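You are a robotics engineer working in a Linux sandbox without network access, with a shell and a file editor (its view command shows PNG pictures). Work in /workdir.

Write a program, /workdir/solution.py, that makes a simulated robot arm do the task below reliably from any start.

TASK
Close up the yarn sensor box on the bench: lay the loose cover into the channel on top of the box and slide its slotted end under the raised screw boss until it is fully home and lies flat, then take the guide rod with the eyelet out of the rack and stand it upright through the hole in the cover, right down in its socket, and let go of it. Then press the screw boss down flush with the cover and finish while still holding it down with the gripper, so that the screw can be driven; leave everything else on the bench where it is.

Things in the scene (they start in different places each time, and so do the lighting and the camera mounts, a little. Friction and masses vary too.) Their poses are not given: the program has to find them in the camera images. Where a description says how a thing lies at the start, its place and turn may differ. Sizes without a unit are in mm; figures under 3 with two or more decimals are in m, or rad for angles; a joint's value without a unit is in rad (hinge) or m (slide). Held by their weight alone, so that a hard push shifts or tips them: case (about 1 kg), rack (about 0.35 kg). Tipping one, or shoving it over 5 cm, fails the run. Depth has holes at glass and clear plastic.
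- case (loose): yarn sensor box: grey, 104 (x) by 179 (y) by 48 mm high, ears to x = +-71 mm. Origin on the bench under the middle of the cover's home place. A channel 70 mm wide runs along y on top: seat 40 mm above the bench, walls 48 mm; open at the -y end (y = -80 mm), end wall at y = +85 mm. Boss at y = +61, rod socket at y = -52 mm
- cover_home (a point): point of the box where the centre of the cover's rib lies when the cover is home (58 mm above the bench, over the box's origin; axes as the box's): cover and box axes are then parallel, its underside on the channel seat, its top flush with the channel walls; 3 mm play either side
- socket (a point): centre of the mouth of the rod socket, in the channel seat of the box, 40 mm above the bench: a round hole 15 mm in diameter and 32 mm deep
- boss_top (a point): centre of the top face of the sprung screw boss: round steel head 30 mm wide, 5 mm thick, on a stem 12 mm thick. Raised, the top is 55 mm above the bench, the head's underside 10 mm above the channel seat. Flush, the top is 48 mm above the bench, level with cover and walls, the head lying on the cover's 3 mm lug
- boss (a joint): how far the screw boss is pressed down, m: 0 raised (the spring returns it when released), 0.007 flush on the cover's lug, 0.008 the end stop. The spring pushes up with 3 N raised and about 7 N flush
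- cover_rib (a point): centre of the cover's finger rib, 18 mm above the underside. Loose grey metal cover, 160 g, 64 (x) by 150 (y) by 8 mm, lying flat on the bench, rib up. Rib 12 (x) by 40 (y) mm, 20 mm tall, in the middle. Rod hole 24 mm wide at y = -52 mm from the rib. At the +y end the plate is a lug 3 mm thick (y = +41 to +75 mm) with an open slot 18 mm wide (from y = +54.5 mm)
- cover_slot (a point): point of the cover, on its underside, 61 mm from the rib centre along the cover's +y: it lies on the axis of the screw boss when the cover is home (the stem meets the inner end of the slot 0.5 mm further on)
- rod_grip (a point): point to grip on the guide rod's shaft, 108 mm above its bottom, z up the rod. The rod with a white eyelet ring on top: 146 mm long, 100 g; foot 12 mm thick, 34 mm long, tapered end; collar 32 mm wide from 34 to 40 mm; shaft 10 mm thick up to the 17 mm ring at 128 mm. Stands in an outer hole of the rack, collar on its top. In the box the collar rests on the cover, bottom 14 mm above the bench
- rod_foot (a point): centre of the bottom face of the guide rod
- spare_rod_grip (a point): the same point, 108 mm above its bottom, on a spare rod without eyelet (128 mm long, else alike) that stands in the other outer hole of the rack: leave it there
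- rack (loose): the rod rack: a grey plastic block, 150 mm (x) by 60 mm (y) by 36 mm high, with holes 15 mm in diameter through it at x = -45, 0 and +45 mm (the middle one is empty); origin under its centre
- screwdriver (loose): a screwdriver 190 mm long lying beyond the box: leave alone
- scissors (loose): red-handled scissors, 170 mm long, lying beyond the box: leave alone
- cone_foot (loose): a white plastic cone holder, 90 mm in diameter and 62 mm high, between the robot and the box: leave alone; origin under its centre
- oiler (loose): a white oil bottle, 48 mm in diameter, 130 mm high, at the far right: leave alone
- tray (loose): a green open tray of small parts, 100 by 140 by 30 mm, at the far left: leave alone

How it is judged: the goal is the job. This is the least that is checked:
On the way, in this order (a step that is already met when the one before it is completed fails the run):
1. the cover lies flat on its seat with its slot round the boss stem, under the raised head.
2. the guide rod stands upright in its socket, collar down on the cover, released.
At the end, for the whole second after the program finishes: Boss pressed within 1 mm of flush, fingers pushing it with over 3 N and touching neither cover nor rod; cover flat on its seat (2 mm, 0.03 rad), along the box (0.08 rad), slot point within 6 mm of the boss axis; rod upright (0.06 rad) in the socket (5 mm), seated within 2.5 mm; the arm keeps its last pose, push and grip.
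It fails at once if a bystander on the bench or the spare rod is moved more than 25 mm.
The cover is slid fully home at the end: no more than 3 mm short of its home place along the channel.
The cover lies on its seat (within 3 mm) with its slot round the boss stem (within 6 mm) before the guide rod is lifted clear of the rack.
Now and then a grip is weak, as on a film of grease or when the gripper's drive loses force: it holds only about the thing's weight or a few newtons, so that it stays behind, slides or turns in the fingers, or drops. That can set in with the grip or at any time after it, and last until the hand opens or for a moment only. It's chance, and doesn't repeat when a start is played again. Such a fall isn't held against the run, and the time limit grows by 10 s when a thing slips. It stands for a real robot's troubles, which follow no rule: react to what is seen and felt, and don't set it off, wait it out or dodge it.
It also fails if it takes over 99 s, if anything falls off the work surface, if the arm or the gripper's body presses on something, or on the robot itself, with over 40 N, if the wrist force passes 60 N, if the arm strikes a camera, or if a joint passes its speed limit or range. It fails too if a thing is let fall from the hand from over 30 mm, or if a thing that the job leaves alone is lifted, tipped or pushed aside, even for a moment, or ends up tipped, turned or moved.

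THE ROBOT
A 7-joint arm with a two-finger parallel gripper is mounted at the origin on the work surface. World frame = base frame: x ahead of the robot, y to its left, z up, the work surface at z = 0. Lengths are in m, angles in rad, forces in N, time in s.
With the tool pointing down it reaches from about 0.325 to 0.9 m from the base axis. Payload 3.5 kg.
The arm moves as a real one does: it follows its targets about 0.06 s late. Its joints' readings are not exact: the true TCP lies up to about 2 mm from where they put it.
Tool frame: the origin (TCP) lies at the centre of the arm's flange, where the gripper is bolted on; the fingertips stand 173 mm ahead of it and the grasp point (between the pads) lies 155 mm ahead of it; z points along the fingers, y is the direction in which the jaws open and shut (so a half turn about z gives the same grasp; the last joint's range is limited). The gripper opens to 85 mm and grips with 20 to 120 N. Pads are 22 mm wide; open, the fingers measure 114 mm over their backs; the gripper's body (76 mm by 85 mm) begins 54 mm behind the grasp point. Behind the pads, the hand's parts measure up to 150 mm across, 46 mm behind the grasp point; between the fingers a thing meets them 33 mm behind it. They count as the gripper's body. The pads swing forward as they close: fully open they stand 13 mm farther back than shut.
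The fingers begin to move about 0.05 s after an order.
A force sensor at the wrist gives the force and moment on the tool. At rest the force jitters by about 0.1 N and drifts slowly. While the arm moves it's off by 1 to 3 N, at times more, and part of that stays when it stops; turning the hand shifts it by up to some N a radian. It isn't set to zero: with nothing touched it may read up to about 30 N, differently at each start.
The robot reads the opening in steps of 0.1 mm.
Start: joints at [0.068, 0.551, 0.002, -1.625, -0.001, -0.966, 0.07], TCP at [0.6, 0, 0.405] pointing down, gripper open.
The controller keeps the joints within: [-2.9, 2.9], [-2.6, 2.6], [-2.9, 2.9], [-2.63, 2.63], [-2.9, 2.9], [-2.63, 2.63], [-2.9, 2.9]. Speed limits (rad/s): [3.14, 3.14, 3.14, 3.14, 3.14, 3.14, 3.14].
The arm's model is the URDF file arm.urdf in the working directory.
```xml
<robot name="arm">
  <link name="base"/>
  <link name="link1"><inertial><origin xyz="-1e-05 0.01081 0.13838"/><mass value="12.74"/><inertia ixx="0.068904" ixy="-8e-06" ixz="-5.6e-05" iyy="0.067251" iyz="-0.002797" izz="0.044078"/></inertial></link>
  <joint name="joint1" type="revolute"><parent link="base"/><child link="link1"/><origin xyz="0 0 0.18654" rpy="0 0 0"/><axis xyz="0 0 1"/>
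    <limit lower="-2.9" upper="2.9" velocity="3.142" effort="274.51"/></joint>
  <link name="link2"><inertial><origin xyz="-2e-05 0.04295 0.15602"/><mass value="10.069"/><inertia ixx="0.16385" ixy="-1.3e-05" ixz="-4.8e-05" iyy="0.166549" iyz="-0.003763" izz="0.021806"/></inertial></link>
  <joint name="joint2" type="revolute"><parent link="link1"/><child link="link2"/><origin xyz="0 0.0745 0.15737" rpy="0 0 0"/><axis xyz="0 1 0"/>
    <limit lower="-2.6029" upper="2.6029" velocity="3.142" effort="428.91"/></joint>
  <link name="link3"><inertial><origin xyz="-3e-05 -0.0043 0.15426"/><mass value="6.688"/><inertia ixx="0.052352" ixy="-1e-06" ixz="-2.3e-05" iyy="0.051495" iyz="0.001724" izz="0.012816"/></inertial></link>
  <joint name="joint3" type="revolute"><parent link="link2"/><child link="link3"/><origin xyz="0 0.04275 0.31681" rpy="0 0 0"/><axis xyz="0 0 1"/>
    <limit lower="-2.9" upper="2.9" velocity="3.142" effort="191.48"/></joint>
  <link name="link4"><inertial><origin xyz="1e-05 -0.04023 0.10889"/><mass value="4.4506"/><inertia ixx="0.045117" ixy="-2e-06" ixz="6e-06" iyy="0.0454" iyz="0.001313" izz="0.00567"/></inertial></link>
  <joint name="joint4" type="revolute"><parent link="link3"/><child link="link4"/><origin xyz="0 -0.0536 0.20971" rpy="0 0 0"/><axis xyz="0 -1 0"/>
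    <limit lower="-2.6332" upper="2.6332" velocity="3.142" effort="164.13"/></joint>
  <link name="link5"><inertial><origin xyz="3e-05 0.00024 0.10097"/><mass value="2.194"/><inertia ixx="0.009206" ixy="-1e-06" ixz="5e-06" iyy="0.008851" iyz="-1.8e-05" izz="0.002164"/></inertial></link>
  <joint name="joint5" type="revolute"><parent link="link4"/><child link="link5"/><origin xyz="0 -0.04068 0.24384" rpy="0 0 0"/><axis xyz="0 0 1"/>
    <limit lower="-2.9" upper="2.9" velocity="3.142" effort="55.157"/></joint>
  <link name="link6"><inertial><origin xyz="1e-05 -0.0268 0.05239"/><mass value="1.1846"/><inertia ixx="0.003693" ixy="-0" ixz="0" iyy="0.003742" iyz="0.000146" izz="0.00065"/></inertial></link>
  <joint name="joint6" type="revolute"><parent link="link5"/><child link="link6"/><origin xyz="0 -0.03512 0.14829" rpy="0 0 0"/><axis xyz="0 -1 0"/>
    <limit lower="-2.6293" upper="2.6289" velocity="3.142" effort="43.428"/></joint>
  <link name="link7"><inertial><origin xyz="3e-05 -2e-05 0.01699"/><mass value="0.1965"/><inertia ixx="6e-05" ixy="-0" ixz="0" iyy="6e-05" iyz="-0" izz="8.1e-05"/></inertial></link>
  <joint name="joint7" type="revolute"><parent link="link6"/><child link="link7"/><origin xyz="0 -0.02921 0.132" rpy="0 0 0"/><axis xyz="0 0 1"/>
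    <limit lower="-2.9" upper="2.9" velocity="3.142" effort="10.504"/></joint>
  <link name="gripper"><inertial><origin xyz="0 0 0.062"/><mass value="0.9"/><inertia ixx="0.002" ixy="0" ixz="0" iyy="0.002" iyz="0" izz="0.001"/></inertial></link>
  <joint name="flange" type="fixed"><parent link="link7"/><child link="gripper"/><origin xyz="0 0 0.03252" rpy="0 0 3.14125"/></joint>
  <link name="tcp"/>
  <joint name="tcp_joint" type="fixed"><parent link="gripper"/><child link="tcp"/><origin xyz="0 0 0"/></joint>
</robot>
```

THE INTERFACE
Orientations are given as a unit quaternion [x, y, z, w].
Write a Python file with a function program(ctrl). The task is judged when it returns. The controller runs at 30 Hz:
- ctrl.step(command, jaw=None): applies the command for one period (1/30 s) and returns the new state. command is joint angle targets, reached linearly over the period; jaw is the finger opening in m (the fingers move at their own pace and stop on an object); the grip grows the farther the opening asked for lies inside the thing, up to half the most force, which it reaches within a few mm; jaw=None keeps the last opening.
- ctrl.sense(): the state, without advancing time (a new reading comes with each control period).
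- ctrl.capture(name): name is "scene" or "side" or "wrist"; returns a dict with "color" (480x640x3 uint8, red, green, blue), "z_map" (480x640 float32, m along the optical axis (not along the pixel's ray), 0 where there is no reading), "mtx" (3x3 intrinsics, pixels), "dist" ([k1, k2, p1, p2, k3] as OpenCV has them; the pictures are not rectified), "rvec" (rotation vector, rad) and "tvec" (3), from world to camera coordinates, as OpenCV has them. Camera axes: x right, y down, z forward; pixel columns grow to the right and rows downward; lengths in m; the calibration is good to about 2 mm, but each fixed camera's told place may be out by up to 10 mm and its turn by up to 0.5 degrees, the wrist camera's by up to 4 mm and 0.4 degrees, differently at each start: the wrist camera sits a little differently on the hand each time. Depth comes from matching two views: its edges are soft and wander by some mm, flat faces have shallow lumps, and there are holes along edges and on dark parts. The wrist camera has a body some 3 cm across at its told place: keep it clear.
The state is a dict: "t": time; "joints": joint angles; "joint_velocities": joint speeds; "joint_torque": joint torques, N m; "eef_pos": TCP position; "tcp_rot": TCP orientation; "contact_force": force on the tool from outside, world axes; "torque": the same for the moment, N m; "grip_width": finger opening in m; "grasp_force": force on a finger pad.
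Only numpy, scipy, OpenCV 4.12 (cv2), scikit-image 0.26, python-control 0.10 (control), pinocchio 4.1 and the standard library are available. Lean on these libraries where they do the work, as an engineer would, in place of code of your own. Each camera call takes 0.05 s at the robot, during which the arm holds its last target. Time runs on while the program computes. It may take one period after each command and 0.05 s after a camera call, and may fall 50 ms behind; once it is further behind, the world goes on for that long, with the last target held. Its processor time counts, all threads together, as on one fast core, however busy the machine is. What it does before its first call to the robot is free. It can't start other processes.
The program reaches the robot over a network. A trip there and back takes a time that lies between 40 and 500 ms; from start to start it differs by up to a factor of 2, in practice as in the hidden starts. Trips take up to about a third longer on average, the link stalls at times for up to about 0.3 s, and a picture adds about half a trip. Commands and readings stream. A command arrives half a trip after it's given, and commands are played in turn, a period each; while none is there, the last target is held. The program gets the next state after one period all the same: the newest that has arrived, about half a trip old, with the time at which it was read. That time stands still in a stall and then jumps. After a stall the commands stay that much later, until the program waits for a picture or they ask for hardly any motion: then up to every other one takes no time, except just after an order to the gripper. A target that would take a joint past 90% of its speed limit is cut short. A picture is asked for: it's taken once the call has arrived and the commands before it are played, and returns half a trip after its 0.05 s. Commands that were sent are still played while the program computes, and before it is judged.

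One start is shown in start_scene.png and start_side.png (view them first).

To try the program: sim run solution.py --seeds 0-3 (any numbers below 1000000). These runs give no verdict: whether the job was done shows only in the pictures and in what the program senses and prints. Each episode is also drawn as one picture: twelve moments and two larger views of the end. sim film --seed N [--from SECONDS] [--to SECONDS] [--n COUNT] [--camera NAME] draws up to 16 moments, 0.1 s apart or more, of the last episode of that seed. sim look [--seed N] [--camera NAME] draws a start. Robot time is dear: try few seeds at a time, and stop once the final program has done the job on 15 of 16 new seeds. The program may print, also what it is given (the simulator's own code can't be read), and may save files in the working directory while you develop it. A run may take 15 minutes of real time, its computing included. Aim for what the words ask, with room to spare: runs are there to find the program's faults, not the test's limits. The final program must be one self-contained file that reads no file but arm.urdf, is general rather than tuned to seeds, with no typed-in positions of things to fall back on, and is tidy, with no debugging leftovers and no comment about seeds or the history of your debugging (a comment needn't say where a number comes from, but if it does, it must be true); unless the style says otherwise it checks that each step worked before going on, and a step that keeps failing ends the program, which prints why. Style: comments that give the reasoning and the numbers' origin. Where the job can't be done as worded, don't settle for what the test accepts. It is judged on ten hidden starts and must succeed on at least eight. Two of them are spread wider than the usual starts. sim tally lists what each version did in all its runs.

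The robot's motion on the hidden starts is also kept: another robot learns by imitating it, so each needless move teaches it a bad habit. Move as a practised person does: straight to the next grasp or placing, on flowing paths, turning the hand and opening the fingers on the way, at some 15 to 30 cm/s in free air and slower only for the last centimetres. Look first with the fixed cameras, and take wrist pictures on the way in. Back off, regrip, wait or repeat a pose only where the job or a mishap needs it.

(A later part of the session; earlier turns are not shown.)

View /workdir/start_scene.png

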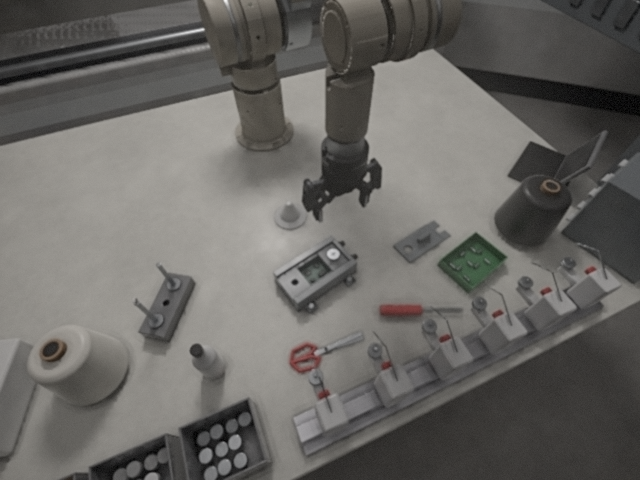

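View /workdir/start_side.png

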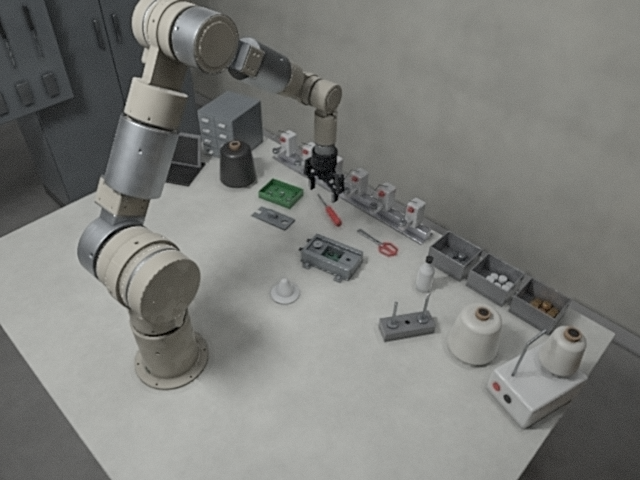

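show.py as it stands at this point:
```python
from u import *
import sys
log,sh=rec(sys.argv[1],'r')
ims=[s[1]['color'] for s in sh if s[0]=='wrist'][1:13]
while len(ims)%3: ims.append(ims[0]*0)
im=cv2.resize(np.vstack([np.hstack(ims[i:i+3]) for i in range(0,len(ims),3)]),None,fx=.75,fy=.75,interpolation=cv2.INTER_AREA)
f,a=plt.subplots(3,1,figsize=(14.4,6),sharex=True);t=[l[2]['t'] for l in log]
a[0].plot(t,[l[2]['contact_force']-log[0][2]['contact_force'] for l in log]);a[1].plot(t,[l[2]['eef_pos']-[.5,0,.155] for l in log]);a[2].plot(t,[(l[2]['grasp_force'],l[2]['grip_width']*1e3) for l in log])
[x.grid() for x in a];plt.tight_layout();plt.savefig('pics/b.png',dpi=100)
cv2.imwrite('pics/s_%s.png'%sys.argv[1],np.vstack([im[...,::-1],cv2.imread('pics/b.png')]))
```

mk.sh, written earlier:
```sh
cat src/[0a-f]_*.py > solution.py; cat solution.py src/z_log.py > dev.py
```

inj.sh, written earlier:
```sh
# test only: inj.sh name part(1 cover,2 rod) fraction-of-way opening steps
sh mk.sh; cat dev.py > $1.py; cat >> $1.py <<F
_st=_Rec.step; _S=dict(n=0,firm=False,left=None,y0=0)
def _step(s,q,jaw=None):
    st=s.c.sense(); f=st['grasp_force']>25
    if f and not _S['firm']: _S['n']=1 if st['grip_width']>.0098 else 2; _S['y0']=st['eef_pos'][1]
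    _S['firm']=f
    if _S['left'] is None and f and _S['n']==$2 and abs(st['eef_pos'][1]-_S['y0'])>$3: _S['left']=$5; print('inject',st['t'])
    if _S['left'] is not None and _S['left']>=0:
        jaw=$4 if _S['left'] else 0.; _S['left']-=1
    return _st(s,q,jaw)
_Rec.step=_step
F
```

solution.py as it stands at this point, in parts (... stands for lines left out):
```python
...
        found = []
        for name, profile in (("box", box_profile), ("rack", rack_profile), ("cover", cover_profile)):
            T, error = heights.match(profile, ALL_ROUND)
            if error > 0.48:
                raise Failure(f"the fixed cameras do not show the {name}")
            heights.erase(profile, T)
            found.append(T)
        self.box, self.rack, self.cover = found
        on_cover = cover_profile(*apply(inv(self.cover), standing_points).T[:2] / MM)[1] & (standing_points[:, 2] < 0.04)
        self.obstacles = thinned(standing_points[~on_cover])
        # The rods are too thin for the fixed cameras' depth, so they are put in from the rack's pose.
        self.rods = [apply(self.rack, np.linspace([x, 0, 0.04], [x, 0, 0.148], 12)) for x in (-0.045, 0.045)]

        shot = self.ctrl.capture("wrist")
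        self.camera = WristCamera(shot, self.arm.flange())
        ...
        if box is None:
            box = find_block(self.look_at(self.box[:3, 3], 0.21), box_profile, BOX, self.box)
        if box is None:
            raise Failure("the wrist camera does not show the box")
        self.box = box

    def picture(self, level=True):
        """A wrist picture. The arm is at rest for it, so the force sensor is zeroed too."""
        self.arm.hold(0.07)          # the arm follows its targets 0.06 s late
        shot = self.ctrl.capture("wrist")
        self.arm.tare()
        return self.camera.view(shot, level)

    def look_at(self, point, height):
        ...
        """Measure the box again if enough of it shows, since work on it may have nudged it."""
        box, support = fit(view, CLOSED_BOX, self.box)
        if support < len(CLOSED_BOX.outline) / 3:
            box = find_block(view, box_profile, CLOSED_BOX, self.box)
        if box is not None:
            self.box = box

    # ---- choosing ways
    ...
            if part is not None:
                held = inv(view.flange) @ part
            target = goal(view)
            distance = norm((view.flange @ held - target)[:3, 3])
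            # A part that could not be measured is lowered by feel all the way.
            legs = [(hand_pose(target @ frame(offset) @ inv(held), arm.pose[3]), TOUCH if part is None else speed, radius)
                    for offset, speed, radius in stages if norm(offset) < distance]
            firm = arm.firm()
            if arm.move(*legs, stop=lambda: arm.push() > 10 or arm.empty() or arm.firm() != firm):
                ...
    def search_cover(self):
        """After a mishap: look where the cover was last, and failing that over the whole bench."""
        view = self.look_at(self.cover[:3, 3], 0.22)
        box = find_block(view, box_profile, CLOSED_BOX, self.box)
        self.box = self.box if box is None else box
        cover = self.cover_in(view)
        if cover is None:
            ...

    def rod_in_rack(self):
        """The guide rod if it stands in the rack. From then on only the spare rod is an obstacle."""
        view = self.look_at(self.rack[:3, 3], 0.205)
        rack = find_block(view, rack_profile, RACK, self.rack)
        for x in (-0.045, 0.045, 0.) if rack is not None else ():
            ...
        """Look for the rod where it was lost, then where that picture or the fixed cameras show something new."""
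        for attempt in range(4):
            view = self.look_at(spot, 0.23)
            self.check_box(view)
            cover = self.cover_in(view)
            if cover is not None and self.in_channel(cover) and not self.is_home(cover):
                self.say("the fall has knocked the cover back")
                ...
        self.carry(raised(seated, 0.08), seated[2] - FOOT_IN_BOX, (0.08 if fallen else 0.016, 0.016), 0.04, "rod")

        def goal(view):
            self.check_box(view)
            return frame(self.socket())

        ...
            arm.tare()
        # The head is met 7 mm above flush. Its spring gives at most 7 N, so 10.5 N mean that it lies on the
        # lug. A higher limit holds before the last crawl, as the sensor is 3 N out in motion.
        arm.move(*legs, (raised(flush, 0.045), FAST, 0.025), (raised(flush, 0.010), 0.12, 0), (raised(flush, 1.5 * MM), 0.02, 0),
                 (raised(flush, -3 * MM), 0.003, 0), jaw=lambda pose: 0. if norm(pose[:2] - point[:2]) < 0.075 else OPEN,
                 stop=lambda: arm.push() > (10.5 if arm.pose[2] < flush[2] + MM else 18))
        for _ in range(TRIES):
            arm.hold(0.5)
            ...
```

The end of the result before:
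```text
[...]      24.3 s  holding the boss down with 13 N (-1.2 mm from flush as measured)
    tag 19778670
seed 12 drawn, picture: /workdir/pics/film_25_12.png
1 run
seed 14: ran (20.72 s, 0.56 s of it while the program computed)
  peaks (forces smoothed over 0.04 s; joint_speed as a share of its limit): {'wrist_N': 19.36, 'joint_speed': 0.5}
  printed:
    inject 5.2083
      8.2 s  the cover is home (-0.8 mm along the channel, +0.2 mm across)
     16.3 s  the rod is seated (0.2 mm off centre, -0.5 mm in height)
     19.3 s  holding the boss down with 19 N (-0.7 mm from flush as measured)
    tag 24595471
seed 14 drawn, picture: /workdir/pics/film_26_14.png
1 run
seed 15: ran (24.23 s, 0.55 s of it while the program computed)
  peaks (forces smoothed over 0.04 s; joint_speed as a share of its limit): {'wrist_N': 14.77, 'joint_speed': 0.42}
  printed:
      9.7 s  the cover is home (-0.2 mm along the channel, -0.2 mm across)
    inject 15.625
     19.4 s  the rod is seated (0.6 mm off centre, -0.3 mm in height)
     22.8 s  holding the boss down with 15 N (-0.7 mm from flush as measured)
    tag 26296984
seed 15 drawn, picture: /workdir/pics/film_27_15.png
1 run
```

```bash
cd /workdir; python3 show.py 19778670; sh inj.sh t3 1 0.04 0.0135 2; sim run t3.py --seeds 14; sh inj.sh t4 2 0.06 0.0115 2; sim run t4.py --seeds 15; python3 show.py 24595471;python3 show.py 26296984; python3 -c "
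import cv2,numpy as np
a=[cv2.imread(f'pics/s_{t}.png') for t in ('24595471','26296984')];h=max(x.shape[0] for x in a)
cv2.imwrite('pics/a.png',cv2.resize(np.hstack([np.pad(x,((0,h-x.shape[0]),(0,0),(0,0))) for x in a]),None,fx=.68,fy=.68,interpolation=cv2.INTER_AREA))"
```

View /workdir/pics/s_19778670.png

View /workdir/pics/a.png

```text
seed 14: ran (25.37 s, 0.69 s of it while the program computed)
  peaks (forces smoothed over 0.04 s; joint_speed as a share of its limit): {'wrist_N': 18.14, 'joint_speed': 0.51}
  printed:
    inject 5.2417
      5.7 s  the cover slipped out of the fingers
     12.8 s  the cover is home (-0.5 mm along the channel, +0.3 mm across)
     20.9 s  the rod is seated (0.1 mm off centre, -0.3 mm in height)
     23.9 s  holding the boss down with 18 N (-0.6 mm from flush as measured)
    tag 24595471
seed 14 drawn, picture: /workdir/pics/film_28_14.png
1 run
seed 15: ran (25.84 s, 0.6 s of it while the program computed)
  peaks (forces smoothed over 0.04 s; joint_speed as a share of its limit): {'wrist_N': 15.63, 'joint_speed': 0.41}
  printed:
      9.8 s  the cover is home (-0.1 mm along the channel, -0.4 mm across)
    inject 15.7417
     19.6 s  the rod is seated (0.8 mm off centre, -0.1 mm in height)
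     24.4 s  holding the boss down with 15 N (-0.5 mm from flush as measured)
    tag 26296984
seed 15 drawn, picture: /workdir/pics/film_29_15.png
1 run
```

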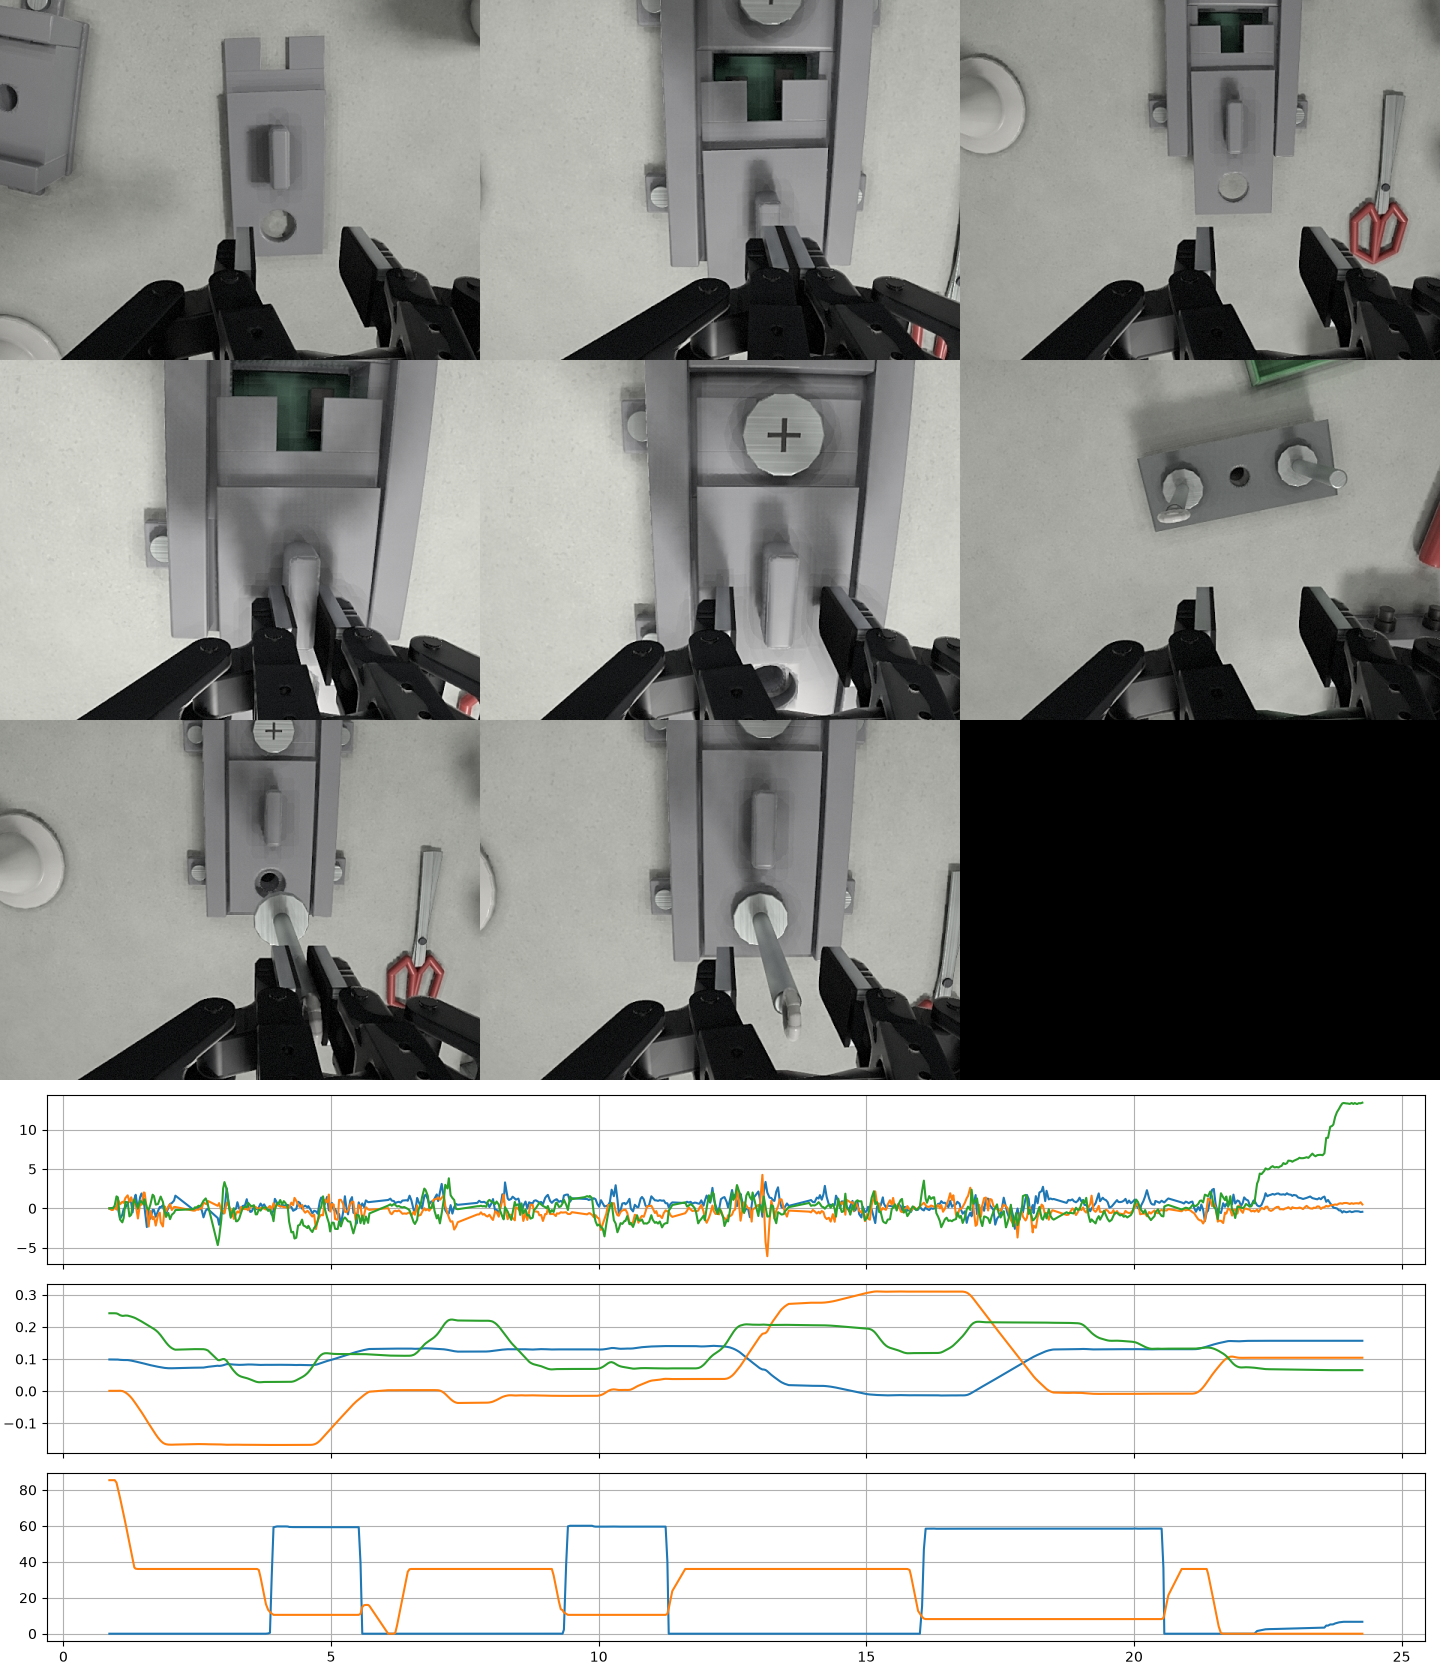

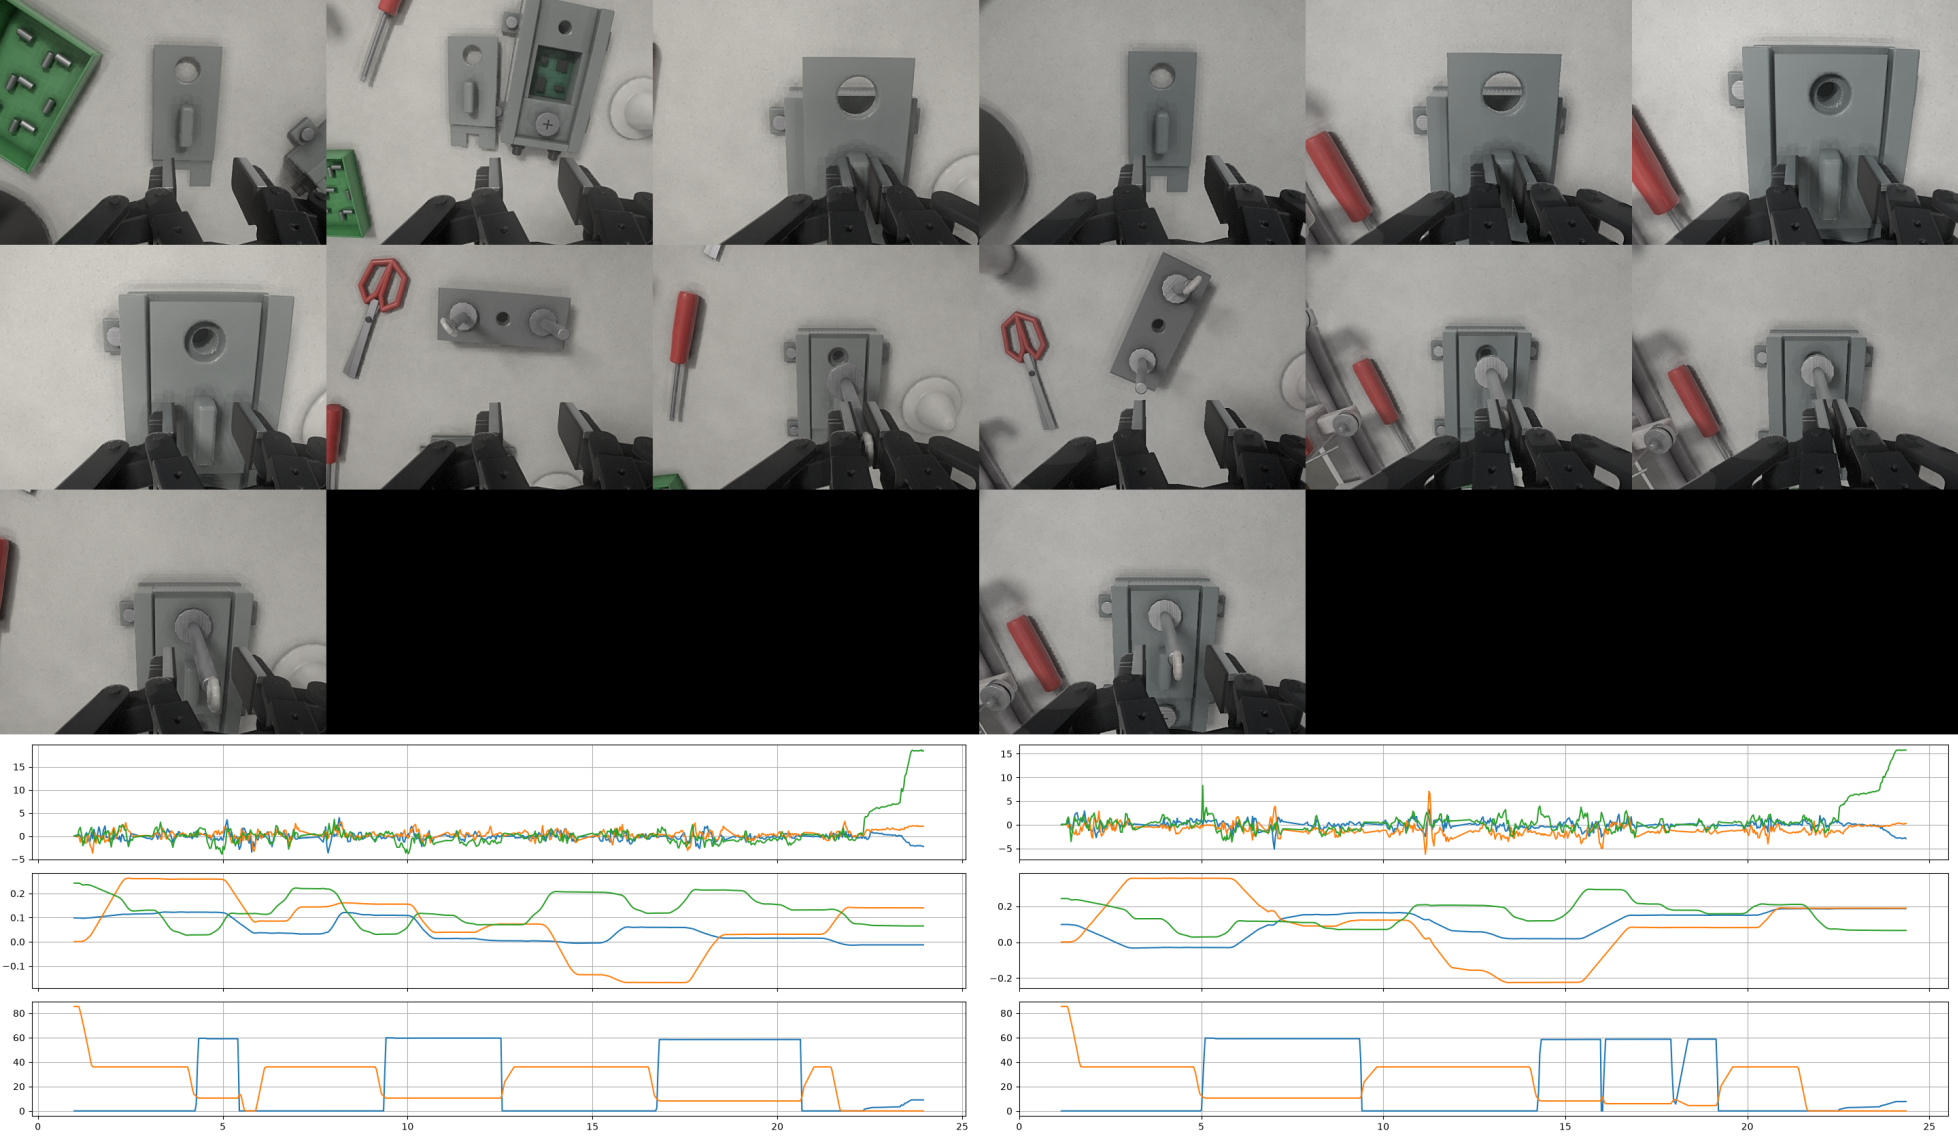

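```bash
cd /workdir; python3 - <<'E'
def rep(s,a,b):
    assert a in s,a
    return s.replace(a,b)
s=open('src/f_job.py').read()
s=rep(s,'''            distance = norm((view.flange @ held - target)[:3, 3])
            # A part that could not be measured is lowered by feel all the way.''','''            away = (view.flange @ held - target)[:3, 3]
            # Stages already passed are left out. A part that could not be measured goes by feel all the way.''')
s=rep(s,"if norm(offset) < distance]","if norm(offset) < norm(away) and offset[2] < away[2] + 3 * MM]")
s=rep(s,"self.rack[:3, 3], 0.205)","self.rack[:3, 3], 0.22)")
s=rep(s,'''        self.obstacles = thinned(standing_points[~on_cover])
        # The rods are too thin for the fixed cameras' depth, so they are put in from the rack's pose.
        self.rods = [apply(self.rack, np.linspace([x, 0, 0.04], [x, 0, 0.148], 12)) for x in (-0.045, 0.045)]
''','')
s=rep(s,'''            raise Failure("the wrist camera does not show the box")
        self.box = box
''','''            raise Failure("the wrist camera does not show the box")

        # What the fixed cameras got wrong about the box's place, they got wrong about everything.
        shift = frame([*(box - self.box)[:2, 3], 0])
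        self.box, self.rack, self.cover = box, shift @ self.rack, shift @ self.cover
        self.obstacles = thinned(apply(shift, standing_points[~on_cover]))
        # The rods are too thin for the fixed cameras' depth, so they are put in from the rack's pose.
        self.rods = [apply(self.rack, np.linspace([x, 0, 0.04], [x, 0, FOOT_IN_RACK + ROD_LENGTH], 12)) for x in (-0.045, 0.045)]
''')
s=rep(s,'''            if error > 0.48:''','''            if error > 0.48:          # parts score 0.1 to 0.4, a place that is not seen at all 0.5''')
s=rep(s,"(raised(flush, 1.5 * MM), 0.02, 0)","(raised(flush, MM), 0.02, 0)").replace("flush[2] + MM else","flush[2] + 0.5 * MM else")
s=rep(s,'''        box = find_block(view, box_profile, CLOSED_BOX, self.box)
        self.box = self.box if box is None else box
        cover = self.cover_in''','''        self.check_box(view)
        cover = self.cover_in''')
open('src/f_job.py','w').write(s)
E
sh mk.sh; sed -n '/--- the arm/,$p' solution.py; awk 'length>130' solution.py | wc -l
```

```text
# ------------------------------------------------------------------------------------- the arm
# A hand pose is [x, y, z, yaw, pitch, roll]: the grasp point between the pads, the turn about
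# the vertical, and the lean about the jaw axis and across it. All angles 0 is the start's attitude.

GRASP_DEPTH = 0.155                          # flange to grasp point
TIP = 0.018                                  # grasp point to fingertips
DOWN = np.diag([1., -1., -1.])
STIFFNESS = 10 / MM                          # N/m of the arm pushing down, measured on the boss
# Speeds in m/s: free air, the last centimetres, and where a hard contact may come. A stop takes
# effect some 0.3 s late, which at the last speed adds 30 N: half the wrist's limit.
FAST, NEAR, TOUCH = 0.28, 0.07, 0.010
ACCELERATION = 0.8                           # m/s^2
JOINT_SPEED = 2.5                            # rad/s, 80 % of the limit
PER_RAD = np.array([1, 1, 1, 0.15, 0.25, 0.25])      # path length per unit of each pose coordinate


def hand_frame(pose):
    """The flange's frame for a hand pose."""
    T = np.eye(4)
    T[:3, :3] = pin.rpy.rpyToMatrix(pose[5], pose[4], pose[3]) @ DOWN
    T[:3, 3] = pose[:3] - GRASP_DEPTH * T[:3, 2]
    return T


def hand_pose(T, near_yaw):
    """Inverse of hand_frame, with the yaw taken within a half turn of `near_yaw`."""
    roll, pitch, yaw = pin.rpy.matrixToRpy(T[:3, :3] @ DOWN)
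    return np.r_[T[:3, 3] + GRASP_DEPTH * T[:3, 2], near_yaw + wrap(yaw - near_yaw), pitch, roll]


def upright(point, yaw):
    return np.r_[point, yaw, 0., 0.]


def raised(pose, by):
    return pose + [0, 0, by, 0, 0, 0]


def at_height(pose, z):
    return raised(pose, z - pose[2])


def backed(pose, by):
    """Drawn back along the fingers."""
    return pose - np.r_[by * hand_frame(pose)[:3, 2], 0, 0, 0]


def clearance(pose, points):
    """Distance from points to the hand behind the pads, taken as five blocks (centre and half
    size in the flange's frame, mm): knuckles, linkage, body, the arm's wrist and the camera."""
    local = apply(inv(hand_frame(pose)), points[norm(points - pose[:3], axis=1) < 0.4]) / MM
    blocks = [((0, 0, 130), (16, 35, 12)), ((0, 0, 98), (20, 68, 22)), ((0, 0, 50), (38, 43, 51)),
              ((0, 0, -110), (55, 55, 110)), ((70, -21, 32), (20, 20, 20))]
    return MM * min(norm(np.maximum(abs(local - centre) - half, 0), axis=1).min(initial=999) for centre, half in blocks)


def plan(start, legs):
    """Hand poses, one per period, along legs of (pose, speed, radius of the rounded corner at its end)."""
    corners = np.array([start] + [leg[0] for leg in legs]) * PER_RAD
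    lengths = np.maximum(norm(np.diff(corners, axis=0), axis=1), 1e-9)
    points, limits = [corners[0]], [0.]
    for i, (_, speed, radius) in enumerate(legs):
        corner = enter = leave = corners[i + 1]
        if i + 1 < len(legs):
            enter = corner + (corners[i] - corner) * min(radius, norm(corner - points[-1])) / lengths[i]
            shared = radius + legs[i + 1][2]
            leave = corner + (corners[i + 2] - corner) * radius / max(lengths[i + 1], shared)
        n = int(np.ceil(norm(enter - points[-1]) / (0.4 * MM)))
        points.extend(np.linspace(points[-1], enter, 2 * n + 1)[1:])
        limits.extend([speed] * 2 * n)
        length = norm(corner - enter) + norm(leave - corner)
        u = np.linspace(0, 1, int(np.ceil(length / (0.4 * MM))) + 1)[1:, None]
        points.extend((1 - u) ** 2 * enter + 2 * u * (1 - u) * corner + u ** 2 * leave)
        if len(u):
            limits.extend([min(max(speed, legs[i + 1][1]), np.sqrt(ACCELERATION * length))] * len(u))
    if len(points) < 3:
        return corners[-1:] / PER_RAD
    points = np.array(points)
    s = np.r_[0, np.cumsum(norm(np.diff(points, axis=0), axis=1))]
    # Fastest speeds that keep to the limits, from rest to rest: v^2 changes by at most 2 a ds.
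    v2, gain = np.r_[limits[:-1], 0] ** 2, 2 * ACCELERATION * s
    v2 = np.minimum(np.minimum.accumulate(v2 - gain) + gain, np.minimum.accumulate((v2 + gain)[::-1])[::-1] - gain)
    v = np.sqrt(np.maximum(v2, 1e-8))
    t = np.r_[0, np.cumsum(2 * np.diff(s) / (v[1:] + v[:-1]))]
    ticks = np.arange(0, t[-1] + 2 * DT, DT)
    path = np.column_stack([np.interp(ticks, t, column) for column in points.T])
    return ndimage.uniform_filter1d(path, 3, axis=0, mode="nearest") / PER_RAD       # softens the jerk


class Arm:
    def __init__(self, ctrl):
        self.model = pin.buildModelFromUrdf("arm.urdf")
        self.data, self.tcp = self.model.createData(), self.model.getFrameId("tcp")
        self.ctrl = ctrl
        self.tare()
        self.joints = np.array(self.state["joints"])
        self.pose = hand_pose(self.flange(), 0.)       # the pose last commanded
        self.jaw = None

    def flange(self):
        """The flange's frame as last read."""
        return frame(self.state["eef_pos"], Rotation.from_quat(self.state["tcp_rot"]).as_rotvec())

    def solve(self, pose, q):
        """Joints for a hand pose, by Newton steps from q; None if it is out of reach. The spare
        freedom keeps joints 3 and 5 near zero: the elbow stays up and the wrist does not flip."""
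        goal, q = hand_frame(pose), q.copy()
        posture = np.diag([0, 0, 1., 0, 1, 0, 0])
        for _ in range(60):
            J = pin.computeFrameJacobian(self.model, self.data, q, self.tcp, pin.LOCAL_WORLD_ALIGNED)
            now = pin.updateFramePlacement(self.model, self.data, self.tcp)
            error = np.r_[goal[:3, 3] - now.translation, pin.log3(goal[:3, :3] @ now.rotation.T)]
            if norm(error) < 1e-6:
                return q if np.all(abs(q) < self.model.upperPositionLimit - 0.04) else None
            system = np.block([[posture + 1e-3 * np.eye(7), J.T], [J, -1e-9 * np.eye(6)]])
            step = np.linalg.solve(system, np.r_[-posture @ q, error])[:7]
            q += step * min(1, 0.3 / abs(step).max())
        return None

    def reaches(self, *poses):
        """Whether the joints stay in range on the way through these poses."""
        q = self.joints
        for a, b in zip((self.pose, *poses), poses):
            for pose in np.linspace(a, b, 6)[1:]:
                q = self.solve(pose, q)
                if q is None:
                    return False
        return True

    def step(self, pose, jaw=None):
        q = self.solve(pose, self.joints)
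        if q is None:
            raise Failure(f"the hand pose {np.round(pose, 3)} is out of reach")
        periods = int(abs(q - self.joints).max() / (JOINT_SPEED * DT)) + 1
        for target in np.linspace(self.joints, q, periods + 1)[1:]:
            self.state = self.ctrl.step(target, None if jaw == self.jaw else jaw)
            self.forces.append(self.state["contact_force"][2])
        self.joints, self.pose, self.jaw = q, np.array(pose), self.jaw if jaw is None else jaw

    def move(self, *legs, jaw=None, stop=None):
        """Follow the legs without halting between them. False if `stop()` cut the move short.
        `jaw` is an opening, or a function that gives one for each pose on the way."""
        path = plan(self.pose, legs)
        for i, pose in enumerate(path):
            self.step(pose, jaw(pose) if callable(jaw) else jaw)
            if stop and stop():
                # From speed, brake along the path at 2 m/s^2; from a crawl, stop at once.
                periods = int(norm((pose - path[max(i - 1, 0)]) * PER_RAD) / (2 * DT ** 2))
                for at in i + np.cumsum(np.linspace(1, 0, periods + 1)[1:]):
                    self.step(np.array([np.interp(at, np.arange(len(path)), column) for column in path.T]))
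                return False
        return True

    def hold(self, seconds, jaw=None):
        for _ in range(round(seconds / DT)):
            self.step(self.pose, jaw)

    def tare(self):
        """Take the force now read as zero. For use at rest, touching nothing."""
        self.state = self.ctrl.sense()
        self.zero = self.state["contact_force"][2]
        self.forces = deque([self.zero] * 3, maxlen=3)

    def push(self):
        """The force with which the hand pushes down; a median of three, against its jitter."""
        return np.median(self.forces) - self.zero

    def empty(self):
        """The fingers have closed on nothing (even the eyelet keeps them some 2 mm apart)."""
        return self.state["grip_width"] < 0.8 * MM

    def firm(self):
        """A sound grip reads about 60 N."""
        return self.state["grasp_force"] > 25

    def grip(self, width):
        """Close the fingers, easing onto the part: they take about 0.17 s to reach it, and at full pace
        they strike it with some 20 N. True once they press firmly on something of about this width."""
        for t in np.arange(0, 1.3, DT):
            self.step(self.pose, float(np.clip(width + MM - 0.045 * (t - 0.17), 0, width + MM)))
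            if self.firm() and abs(self.state["grip_width"] - width) < 3.5 * MM:      # the pads give 2 mm
                self.step(self.pose, 0.)
                return True
        return False

    def release(self, opening):
        """Open the fingers, until the readings show that they are on their way."""
        width = min(self.state["grip_width"] + 2 * MM, opening - MM)
        for _ in range(round(1 / DT)):
            self.step(self.pose, opening)
            if self.state["grip_width"] > width:
                break

    def unload(self):
        """After a bump: the targets have run ahead into the obstacle, so go back to just above it."""
        self.move((raised(hand_pose(self.flange(), self.pose[3]), 2 * MM), FAST, 0))


# ------------------------------------------------------------------ the parts in wrist pictures

SEAT = 0.040                                  # height of the channel seat
HOME = frame([0, 0, SEAT])                    # the cover (origin under its rib) in the box's frame
SOCKET_Y, BOSS_Y = -0.052, 0.061
COLLAR_TOP, ROD_LENGTH = 0.040, 0.146         # along the rod, from its foot
FOOT_IN_RACK, FOOT_IN_BOX = 0.002, 0.014      # heights of the foot
ALL_ROUND = np.radians(np.arange(0, 360, 10))


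def calibrate(view, flange):
    """The wrist camera's true frame within its told one, which may be 4 mm out where the socket
    leaves 1.5 mm. The bench gives its tilt, and the open fingers in the picture give the rest."""
    told = view.pose.copy()
    view.level()
    # First by search: the shift that lays the most finger edges on contrast, with something near behind it.
    slope = np.stack(np.gradient(cv2.GaussianBlur(np.sqrt(view.grey), (0, 0), 1.2))) * (view.nearest < 0.2)
    points, tangents = apply(flange, FINGERS.outline[:, :3]), FINGERS.outline[:, 3:6] @ flange[:3, :3].T
    along = view.project(points + MM * tangents)[0] - view.project(points)[0]
    along /= norm(along, axis=1)[:, None]
    shifts = np.mgrid[-6:6.1:0.5, -6:6.1:0.5, 0:1].reshape(3, -1).T * MM
    pixels = view.project((points + shifts[:, None]).reshape(-1, 3))[0].reshape(len(shifts), -1, 2)
    contrast = abs(sample(slope[0], pixels) * along[:, 0] - sample(slope[1], pixels) * along[:, 1])
    seen, support = fit(view, FINGERS, frame(shifts[np.sqrt(contrast).sum(1).argmax()]) @ flange, reaches=(4, 3, 2, 2))
    if support < len(points) / 3:
        raise Failure("the wrist camera cannot be calibrated: it does not show the fingers")
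    return inv(told) @ flange @ inv(seen) @ view.pose


class WristCamera:
    """Calibrated from one picture taken at rest with the fingers fully open."""

    def __init__(self, shot, flange):
        view = View(shot)
        told = view.pose.copy()
        self.told_mount, self.correction = inv(flange) @ told, calibrate(view, flange)
        # Its depth is up to 0.5 % out of scale, which shows as the bench lying off z = 0.
        view.pose = told @ self.correction
        self.depth_scale = view.pose[2, 3] / (view.pose[2, 3] - view.bench_plane()[2])

    def view(self, shot, level=True):
        """The corrected picture, with the flange's frame at that moment. The arm tilts by a few mrad that
        its joints do not show; with `level` (enough bench in view) that is taken out about the grasp point."""
        view = View(shot, self.depth_scale)
        view.flange = view.pose @ inv(self.told_mount)
        view.pose = view.pose @ self.correction
        if level:
            slope_x, slope_y = np.clip(view.bench_plane()[:2], -0.01, 0.01)
            pivot = apply(view.flange, [0, 0, GRASP_DEPTH])
            view.pose = frame(pivot, [-slope_y, slope_x, 0]) @ frame(-pivot) @ view.pose
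        return view


def match_near(points, profile, T, yaws, floor=0.0):
    """Match a profile round a rough pose, at the given turns from it."""
    return HeightMap(points, 2 * MM, T[:2, 3] - 0.13, T[:2, 3] + 0.13).match(profile, yaw_of(T) + yaws, floor)


def find_block(view, profile, shape, rough):
    """The box or the rack near its rough pose, either way round; None if too little of it shows."""
    points = view.cloud(2)
    T, error = match_near(points[points[:, 2] < 0.062], profile, rough, np.radians(np.r_[-9:10:3, 171:190:3]))
    T, support = fit(view, shape, T)
    return T if error < 0.3 and support > len(shape.outline) / 5 else None


def off_box(points, box, closed=False):
    """The points that are not within 3 mm of the box's walls and boss or, if it is `closed`, of any
    part of it and its cover."""
    x, y, z = apply(inv(box), points).T / MM
    body = (abs(x) < 56) & (y > -84) & (y < 97)
    rim = body & ((abs(x) > 33) | (y > 82)) & (z < 51)
    boss = (np.hypot(x, y - 61) < 18) & (z < 58)
    if not closed:
        return points[~(rim | boss)]
    ears, plugs = (abs(x) < 75) & (abs(y - 5) < 80) & (z < 20), (abs(x) < 40) & (abs(y - 105) < 20) & (z < 40)
    rib = (abs(x) < 12) & (abs(y) < 26) & (z < 72)
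    return points[~(rim | boss | ears | plugs | rib | body & (z < 51))]


def planes(points, count):
    """Frames (z up along the normal) of the largest flat patches tilted less than 50 degrees, by RANSAC."""
    rng = np.random.default_rng(0)
    points = points[::len(points) // 4000 + 1]
    while count and len(points) > 60:
        a, b, c = points[rng.integers(len(points), size=(3, 300))]
        normals = np.cross(b - a, c - a)
        normals /= np.maximum(norm(normals, axis=1), 1e-12)[:, None]
        close = (abs(points @ normals.T - np.sum(a * normals, 1)) < 1.2 * MM) & (abs(normals[:, 2]) > 0.64)
        patch = points[close[:, close.sum(0).argmax()]]
        if len(patch) < 30:
            return
        normal = np.linalg.eigh(np.cov(patch.T))[1][:, 0]
        yield standing(patch.mean(0), normal * np.sign(normal[2]))
        points, count = points[abs((points - patch.mean(0)) @ normal) > 2.5 * MM], count - 1


def standing(position, axis):
    """The frame whose z lies along `axis`, turned there the shortest way."""
    return frame(position, Rotation.align_vectors([axis], [[0, 0, 1]])[0].as_rotvec())


def find_cover(view, points, above=0.):
< truncated lines 302-624 >
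...         if arm.push() > 10:
                arm.unload()
                return False
        raise Mishap(f"the {name} keeps slipping in the fingers")

    # ---- the cover

    def cover_offset(self, cover):
        """The cover's place (m) relative to home, its turn and its tilt."""
        T = inv(self.box @ HOME) @ cover
        return (*T[:3, 3], yaw_of(T), tilt_of(T))

    def in_channel(self, cover):
        x, y, z, turn, tilt = self.cover_offset(cover)
        return abs(x) < 6 * MM and -0.075 < y < 5 * MM and abs(z) < 2.5 * MM and abs(turn) < 0.1 and tilt < 0.03

    def is_home(self, cover):
        return self.in_channel(cover) and self.cover_offset(cover)[1] > -2 * MM

    def cover_grasp(self, cover):
        """The hand's pose on the rib, chosen with the turn to the box in mind."""
        ways = []
        for side in (np.pi / 2, -np.pi / 2):
            held = hand_frame(upright(COVER_GRIP, side))
            lay = hand_pose(self.box @ HOME @ held, 0.)
            ways += [[hand_pose(cover @ held, near), lay] for near in (-1., 1.)]
        return self.best(ways)[0]

    def cover_in(self, view):
        points = off_box(view.cloud(2), self.box)
        near = norm(points[:, :2] - self.cover[:2, 3], axis=1) < 0.16
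        return find_cover(view, points[near & (points[:, 2] < 0.095)], self.box[2, 3] + 4 * MM)

    def search_cover(self):
        """After a mishap: look where the cover was last, and failing that over the whole bench."""
        view = self.look_at(self.cover[:3, 3], 0.22)
        self.check_box(view)
        cover = self.cover_in(view)
        if cover is None:
            heights = self.overview()[0]
            heights.erase(rack_profile, self.rack)
            self.cover = heights.match(cover_profile, ALL_ROUND)[0]
            cover = self.cover_in(self.look_at(self.cover[:3, 3], 0.22))
        if cover is None:
            raise Failure("the cover is nowhere to be seen with its rib up")
        return cover

    def approach_cover(self):
        """From the start to just above the rib, turning the hand and setting the fingers on the way."""
        above = at_height(self.cover_grasp(self.cover), 0.13)
        self.arm.move((at_height(above, 0.18), FAST, 0.05), (above, FAST, 0), jaw=OPEN)
        return self.cover_in(self.picture())

    def move_cover(self, cover):
        """Grip the cover and bring it home; if it lies in the channel already, only slide it."""
        arm, home = self.arm, self.box @ HOME
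        self.take(self.cover_grasp(cover), RIB, "cover")
        # The closing pads centre the rib and square it to the hand.
        held = inv(arm.flange()) @ cover
        held[:3, :3], held[1, 3] = np.round(held[:3, :3]), 0
        if not self.in_channel(cover):
            above = hand_pose(home @ frame([0, -SLIDE, 0.04]) @ inv(held), 0.)
            self.carry(above, COVER_GRIP[2], (0.082, 0.032), 0.015, "cover")
        # It enters slowly between the walls (8 mm high) and slides 1 mm clear of the seat, so as not to
        # drag the loose box along. It settles 1 mm before the stem meets the slot's end: the box
        # would give way before the wrist could feel that stop.
        stages = [((0, -SLIDE, 0.020), 0.15, 0.005), ((0, -SLIDE, 0.010), NEAR, 0), ((0, -SLIDE, MM), 0.03, 0.004),
                  ((0, -0.008, MM), NEAR, 0), ((0, -0.5 * MM, 0.3 * MM), 0.03, 0)]
        if not self.set_down(find_held_cover, held, lambda view: home, stages, "cover"):
            raise Mishap("the cover caught on its way into the channel")

    def released_cover(self):
        """The cover as seen from where the hand let go of it; None unless it lies about at home."""
        view = self.picture(level=False)
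        cover, support = fit(view, COVER, self.box @ HOME, tilt=True, reaches=(8, 6, 4, 3, 2))
        return cover if support > 50 and ends_seen(view, cover) > 18 and self.in_channel(cover) else None

    def fit_cover(self, cover):
        """Bring the cover home from where it was measured (None: it has to be found), and see that it is."""
        for _ in range(TRIES):
            if cover is None:
                cover = self.search_cover()
            if not self.is_home(cover):
                try:
                    self.move_cover(cover)
                except Mishap as mishap:
                    self.say(mishap)
                    self.cover = frame(apply(self.arm.flange(), [0, 0, GRASP_DEPTH]))
                    self.arm.release(OPEN)
                    cover = cover if mishap.in_place else None
                    continue
                self.arm.release(OPEN)
                self.cover, cover = self.box @ HOME, self.released_cover()
            if cover is not None and self.is_home(cover):
                x, y = np.divide(self.cover_offset(cover)[:2], MM)
                return self.say(f"the cover is home ({y:+.1f} mm along the channel, {x:+.1f} mm across)")
            self.say("the cover is not seen at home")
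        raise Failure("the cover could not be brought home")

    # ---- the rod

    def socket(self):
        """Where the seated rod's foot is."""
        return apply(self.box, [0, SOCKET_Y, FOOT_IN_BOX])

    def rod_in_rack(self):
        """The guide rod if it stands in the rack. From then on only the spare rod is an obstacle."""
        view = self.look_at(self.rack[:3, 3], 0.22)
        rack = find_block(view, rack_profile, RACK, self.rack)
        for x in (-0.045, 0.045, 0.) if rack is not None else ():
            rod = find_standing_rod(view, apply(rack, [x, 0, FOOT_IN_RACK]))
            if rod is not None:
                self.rack = rack
                self.rods = [max(self.rods, key=lambda points: norm(points[0, :2] - rod[:2, 3]))]
                self.obstacles = self.obstacles[(norm(self.obstacles[:, :2] - rod[:2, 3], axis=1) > 0.04)
                                                | (self.obstacles[:, 2] < 0.05)]
                return rod
        return None

    def rod_seated(self, view):
        """Whether the collar lies flat on the cover, centred over the socket."""
        seat = frame(self.socket() + [0, 0, COLLAR_TOP])
        collar, support = fit(view, COLLAR, seat)
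        offset = collar[:3, 3] - seat[:3, 3]
        flat = np.sum(abs(face_misses(view, COLLAR.faces, collar)[0]) < 0.75)
        seated = support > 14 and flat > 20 and norm(offset[:2]) < 3.5 * MM and abs(offset[2]) < 1.8 * MM
        if seated:
            self.say(f"the rod is seated ({norm(offset[:2]) / MM:.1f} mm off centre, {offset[2] / MM:+.1f} mm in height)")
        return seated

    def strangers(self, points, least):
        """Groups of points above the bench that are neither the box nor anything seen at the start."""
        points = off_box(points[(points[:, 2] > self.box[2, 3] + 5 * MM) & (points[:, 2] < 0.19)], self.box, closed=True)
        points = points[np.all((points[:, :2] > AREA_LOW) & (points[:, :2] < AREA_HIGH), 1)]
        # The fixed cameras may be 12 mm out sideways, but after levelling hardly at all in height.
        squash = [1, 1, 2.5]
        distance = cKDTree(self.obstacles * squash).query(points * squash, distance_upper_bound=0.012)[0]
        return blobs(points[np.isinf(distance)], least)

    def fallen_rod(self, spot):
        """Look for the rod where it was lost, then where that picture or the fixed cameras show something new."""
        for attempt in range(4):
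            view = self.look_at(spot, 0.23)
            self.check_box(view)
            cover = self.cover_in(view)
            if cover is not None and self.in_channel(cover) and not self.is_home(cover):
                self.say("the fall has knocked the cover back")
                self.fit_cover(cover)
                continue
            groups = self.strangers(view.cloud(2), 60)
            rod = find_fallen_rod(groups)
            for _ in range(8 if rod is not None else 0):       # it may be rolling: two pictures must agree
                last, rod = rod, find_fallen_rod(self.strangers(self.picture().cloud(2), 60))
                if rod is None:
                    break
                if norm(apply(rod, [0, 0, COLLAR_TOP]) - apply(last, [0, 0, COLLAR_TOP])) < 2 * MM:
                    return rod
            if attempt == 1 or not groups:
                groups = self.strangers(self.overview()[1], 15)
            if not groups:
                break
            spot = groups[0].mean(0)
        raise Failure("the guide rod fell and is nowhere to be seen")

    def rod_ways(self, rod):
        """The ways to hold the rod: pairs of the hand's pose to take it and to seat it."""
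        if tilt_of(rod) < 0.01:
            # In the rack. The jaws close across the flat of the eyelet, or they would hold that and not the
            # shaft. At the box they stand across the channel, so the hand can leave straight for the boss.
            grip = np.array([0, 0, ROD_GRIP])
            return [[upright(rod[:3, 3] + grip, yaw), upright(self.socket() + grip, wrap(yaw_of(self.box) + side))]
                    for yaw in turns(yaw_of(rod)) for side in (np.pi / 2, -np.pi / 2)]
        # Fallen. The leaning pads' lowest corners, 21 mm below the grasp point, take it just clear of the bench.
        axis, point, ways = rod[:3, 2], apply(rod, [0, 0, FALLEN_GRIP]), []
        point[2] = max(point[2] + 0.010 * norm(axis[:2]), self.box[2, 3] + 0.023)
        footward = np.arctan2(-axis[1], -axis[0])
        for yaw, aside in product(turns(footward), (0, 0.2, -0.2)):
            # Leaning aside, about the rod, gets past a wall; the lower fingertip then dips 3 mm more.
            hand = hand_frame(np.r_[point, yaw, (SLANT - tilt_of(rod)) * np.cos(yaw - footward), 0])
            hand = frame(rotvec=[0, 0, aside]) @ inv(rod) @ hand @ frame([0, 0, -0.015 * abs(aside)])
            ways += [[hand_pose(rod @ hand, yaw), hand_pose(frame(self.socket(), [0, 0, turn]) @ hand, 0.)]
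                     for turn in ALL_ROUND[::3]]
        # Leaning to the robot's left or right keeps the wrist well bent and inside the arm's reach.
        return [way for way in ways if abs(np.sin(way[1][3])) > 0.8]

    def move_rod(self, rod):
        """Grip the rod and stand it in its socket."""
        arm = self.arm
        grasp, seated = self.best(self.rod_ways(rod))
        fallen = tilt_of(rod) > 0.01
        self.take(grasp, SHAFT, "rod", SHAFT + 0.009 if fallen else OPEN)       # it may have rolled against something
        held = inv(arm.flange()) @ rod
        held[1, 3] = 0
        # The foot is 34 mm deep in the rack. It stops 54 mm above the seat: room for a rod that has slid down.
        self.carry(raised(seated, 0.08), seated[2] - FOOT_IN_BOX, (0.08 if fallen else 0.016, 0.016), 0.04, "rod")

        def goal(view):
            self.check_box(view)
            return frame(self.socket())

        # Heights above its seated place. The foot enters the socket's mouth at 26 mm, slowly.
        stages = [((0, 0, height * MM), speed, radius) for height, speed, radius in
                  ((48, FAST, 0.01), (34, NEAR, 0), (26.5, NEAR, 0), (22, TOUCH, 0), (2.5, NEAR, 0), (0.5, TOUCH, 0))]
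        for _ in range(TRIES):
            # The rod may stand at any turn, so its frame is re-based to need none.
            flange = hand_frame(arm.pose)
            held = inv(flange) @ standing(*(flange @ held)[:3, [3, 2]].T)
            if self.set_down(find_held_rod, held, goal, stages, "rod") or arm.pose[2] < seated[2] + 0.012:
                return                       # once that deep, it drops home by itself
            self.say("the rod caught at the socket's mouth")
            arm.move((raised(arm.pose, 0.02), NEAR, 0))
        raise Failure("the rod does not go into the socket")

    def fit_rod(self):
        rod = self.rod_in_rack()
        if rod is None:
            raise Failure("the rack shows no rod with an eyelet")
        for _ in range(TRIES):
            try:
                self.move_rod(rod)
                self.arm.release(OPEN)
                if self.rod_seated(self.picture(level=False)):
                    return
                spot = self.socket()
            except Mishap as mishap:
                self.say(mishap)
                spot = apply(self.arm.flange(), [0, 0, GRASP_DEPTH])
                self.arm.release(OPEN)
                if mishap.in_place and tilt_of(rod) < 0.01:
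                    continue
            # It may have dropped into the socket or back into the rack; if not, it lies somewhere.
            if norm(spot[:2] - self.socket()[:2]) < 0.03 and self.rod_seated(self.look_at(spot, 0.23)):
                return
            rod = self.rod_in_rack() if norm(spot[:2] - self.rack[:2, 3]) < 0.08 else None
            if rod is None:
                rod = self.fallen_rod(spot)
        raise Failure("the guide rod could not be stood in its socket")

    # ---- the boss

    def press_boss(self):
        """Press with the shut fingertips (22 by 13 mm), which fit inside the 30 mm head."""
        arm, here = self.arm, self.arm.pose
        point = apply(self.box, [0, BOSS_Y, 0.048 + TIP])
        flush, = self.best([[upright(point, yaw)] for yaw in turns(yaw_of(self.box) + np.pi / 2)])
        legs = []
        if here[2] < 0.15 and norm((here - flush)[3:]) < 0.1:
            # The rod passes out sideways between the open fingers.
            legs = [(at_height(here + 0.45 * (flush - here), here[2] + 0.005), FAST, 0.03)]
        else:
            # After a mishap the hand has to turn first, above the rod, which shifts the force sensor's zero.
            arm.move(*self.way_out(0.21), (at_height(flush, 0.21), FAST, 0))
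            arm.hold(0.4)
            arm.tare()
        # The head is met 7 mm above flush. Its spring gives at most 7 N, so 10.5 N mean that it lies on the
        # lug. A higher limit holds before the last crawl, as the sensor is 3 N out in motion.
        arm.move(*legs, (raised(flush, 0.045), FAST, 0.025), (raised(flush, 0.010), 0.12, 0), (raised(flush, MM), 0.02, 0),
                 (raised(flush, -3 * MM), 0.003, 0), jaw=lambda pose: 0. if norm(pose[:2] - point[:2]) < 0.075 else OPEN,
                 stop=lambda: arm.push() > (10.5 if arm.pose[2] < flush[2] + 0.5 * MM else 18))
        for _ in range(TRIES):
            arm.hold(0.5)
            above = hand_pose(arm.flange(), 0.)[2] - flush[2]
            if abs(above) > 3 * MM:
                break
            if 11 < arm.push() < 28:
                return self.say(f"holding the boss down with {arm.push():.0f} N ({above / MM:+.1f} mm from flush as measured)")
            arm.move((raised(arm.pose, (arm.push() - PRESS) / STIFFNESS), 0.003, 0))
        raise Failure(f"the boss does not go flush: {arm.push():.0f} N at {above / MM:+.1f} mm")


def program(ctrl):
    job = Job(ctrl)
    try:
        job.survey()
        job.fit_cover(job.approach_cover())
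        job.fit_rod()
        job.press_boss()
    except Failure as failure:
        job.say(f"stopped: {failure}")
1
```

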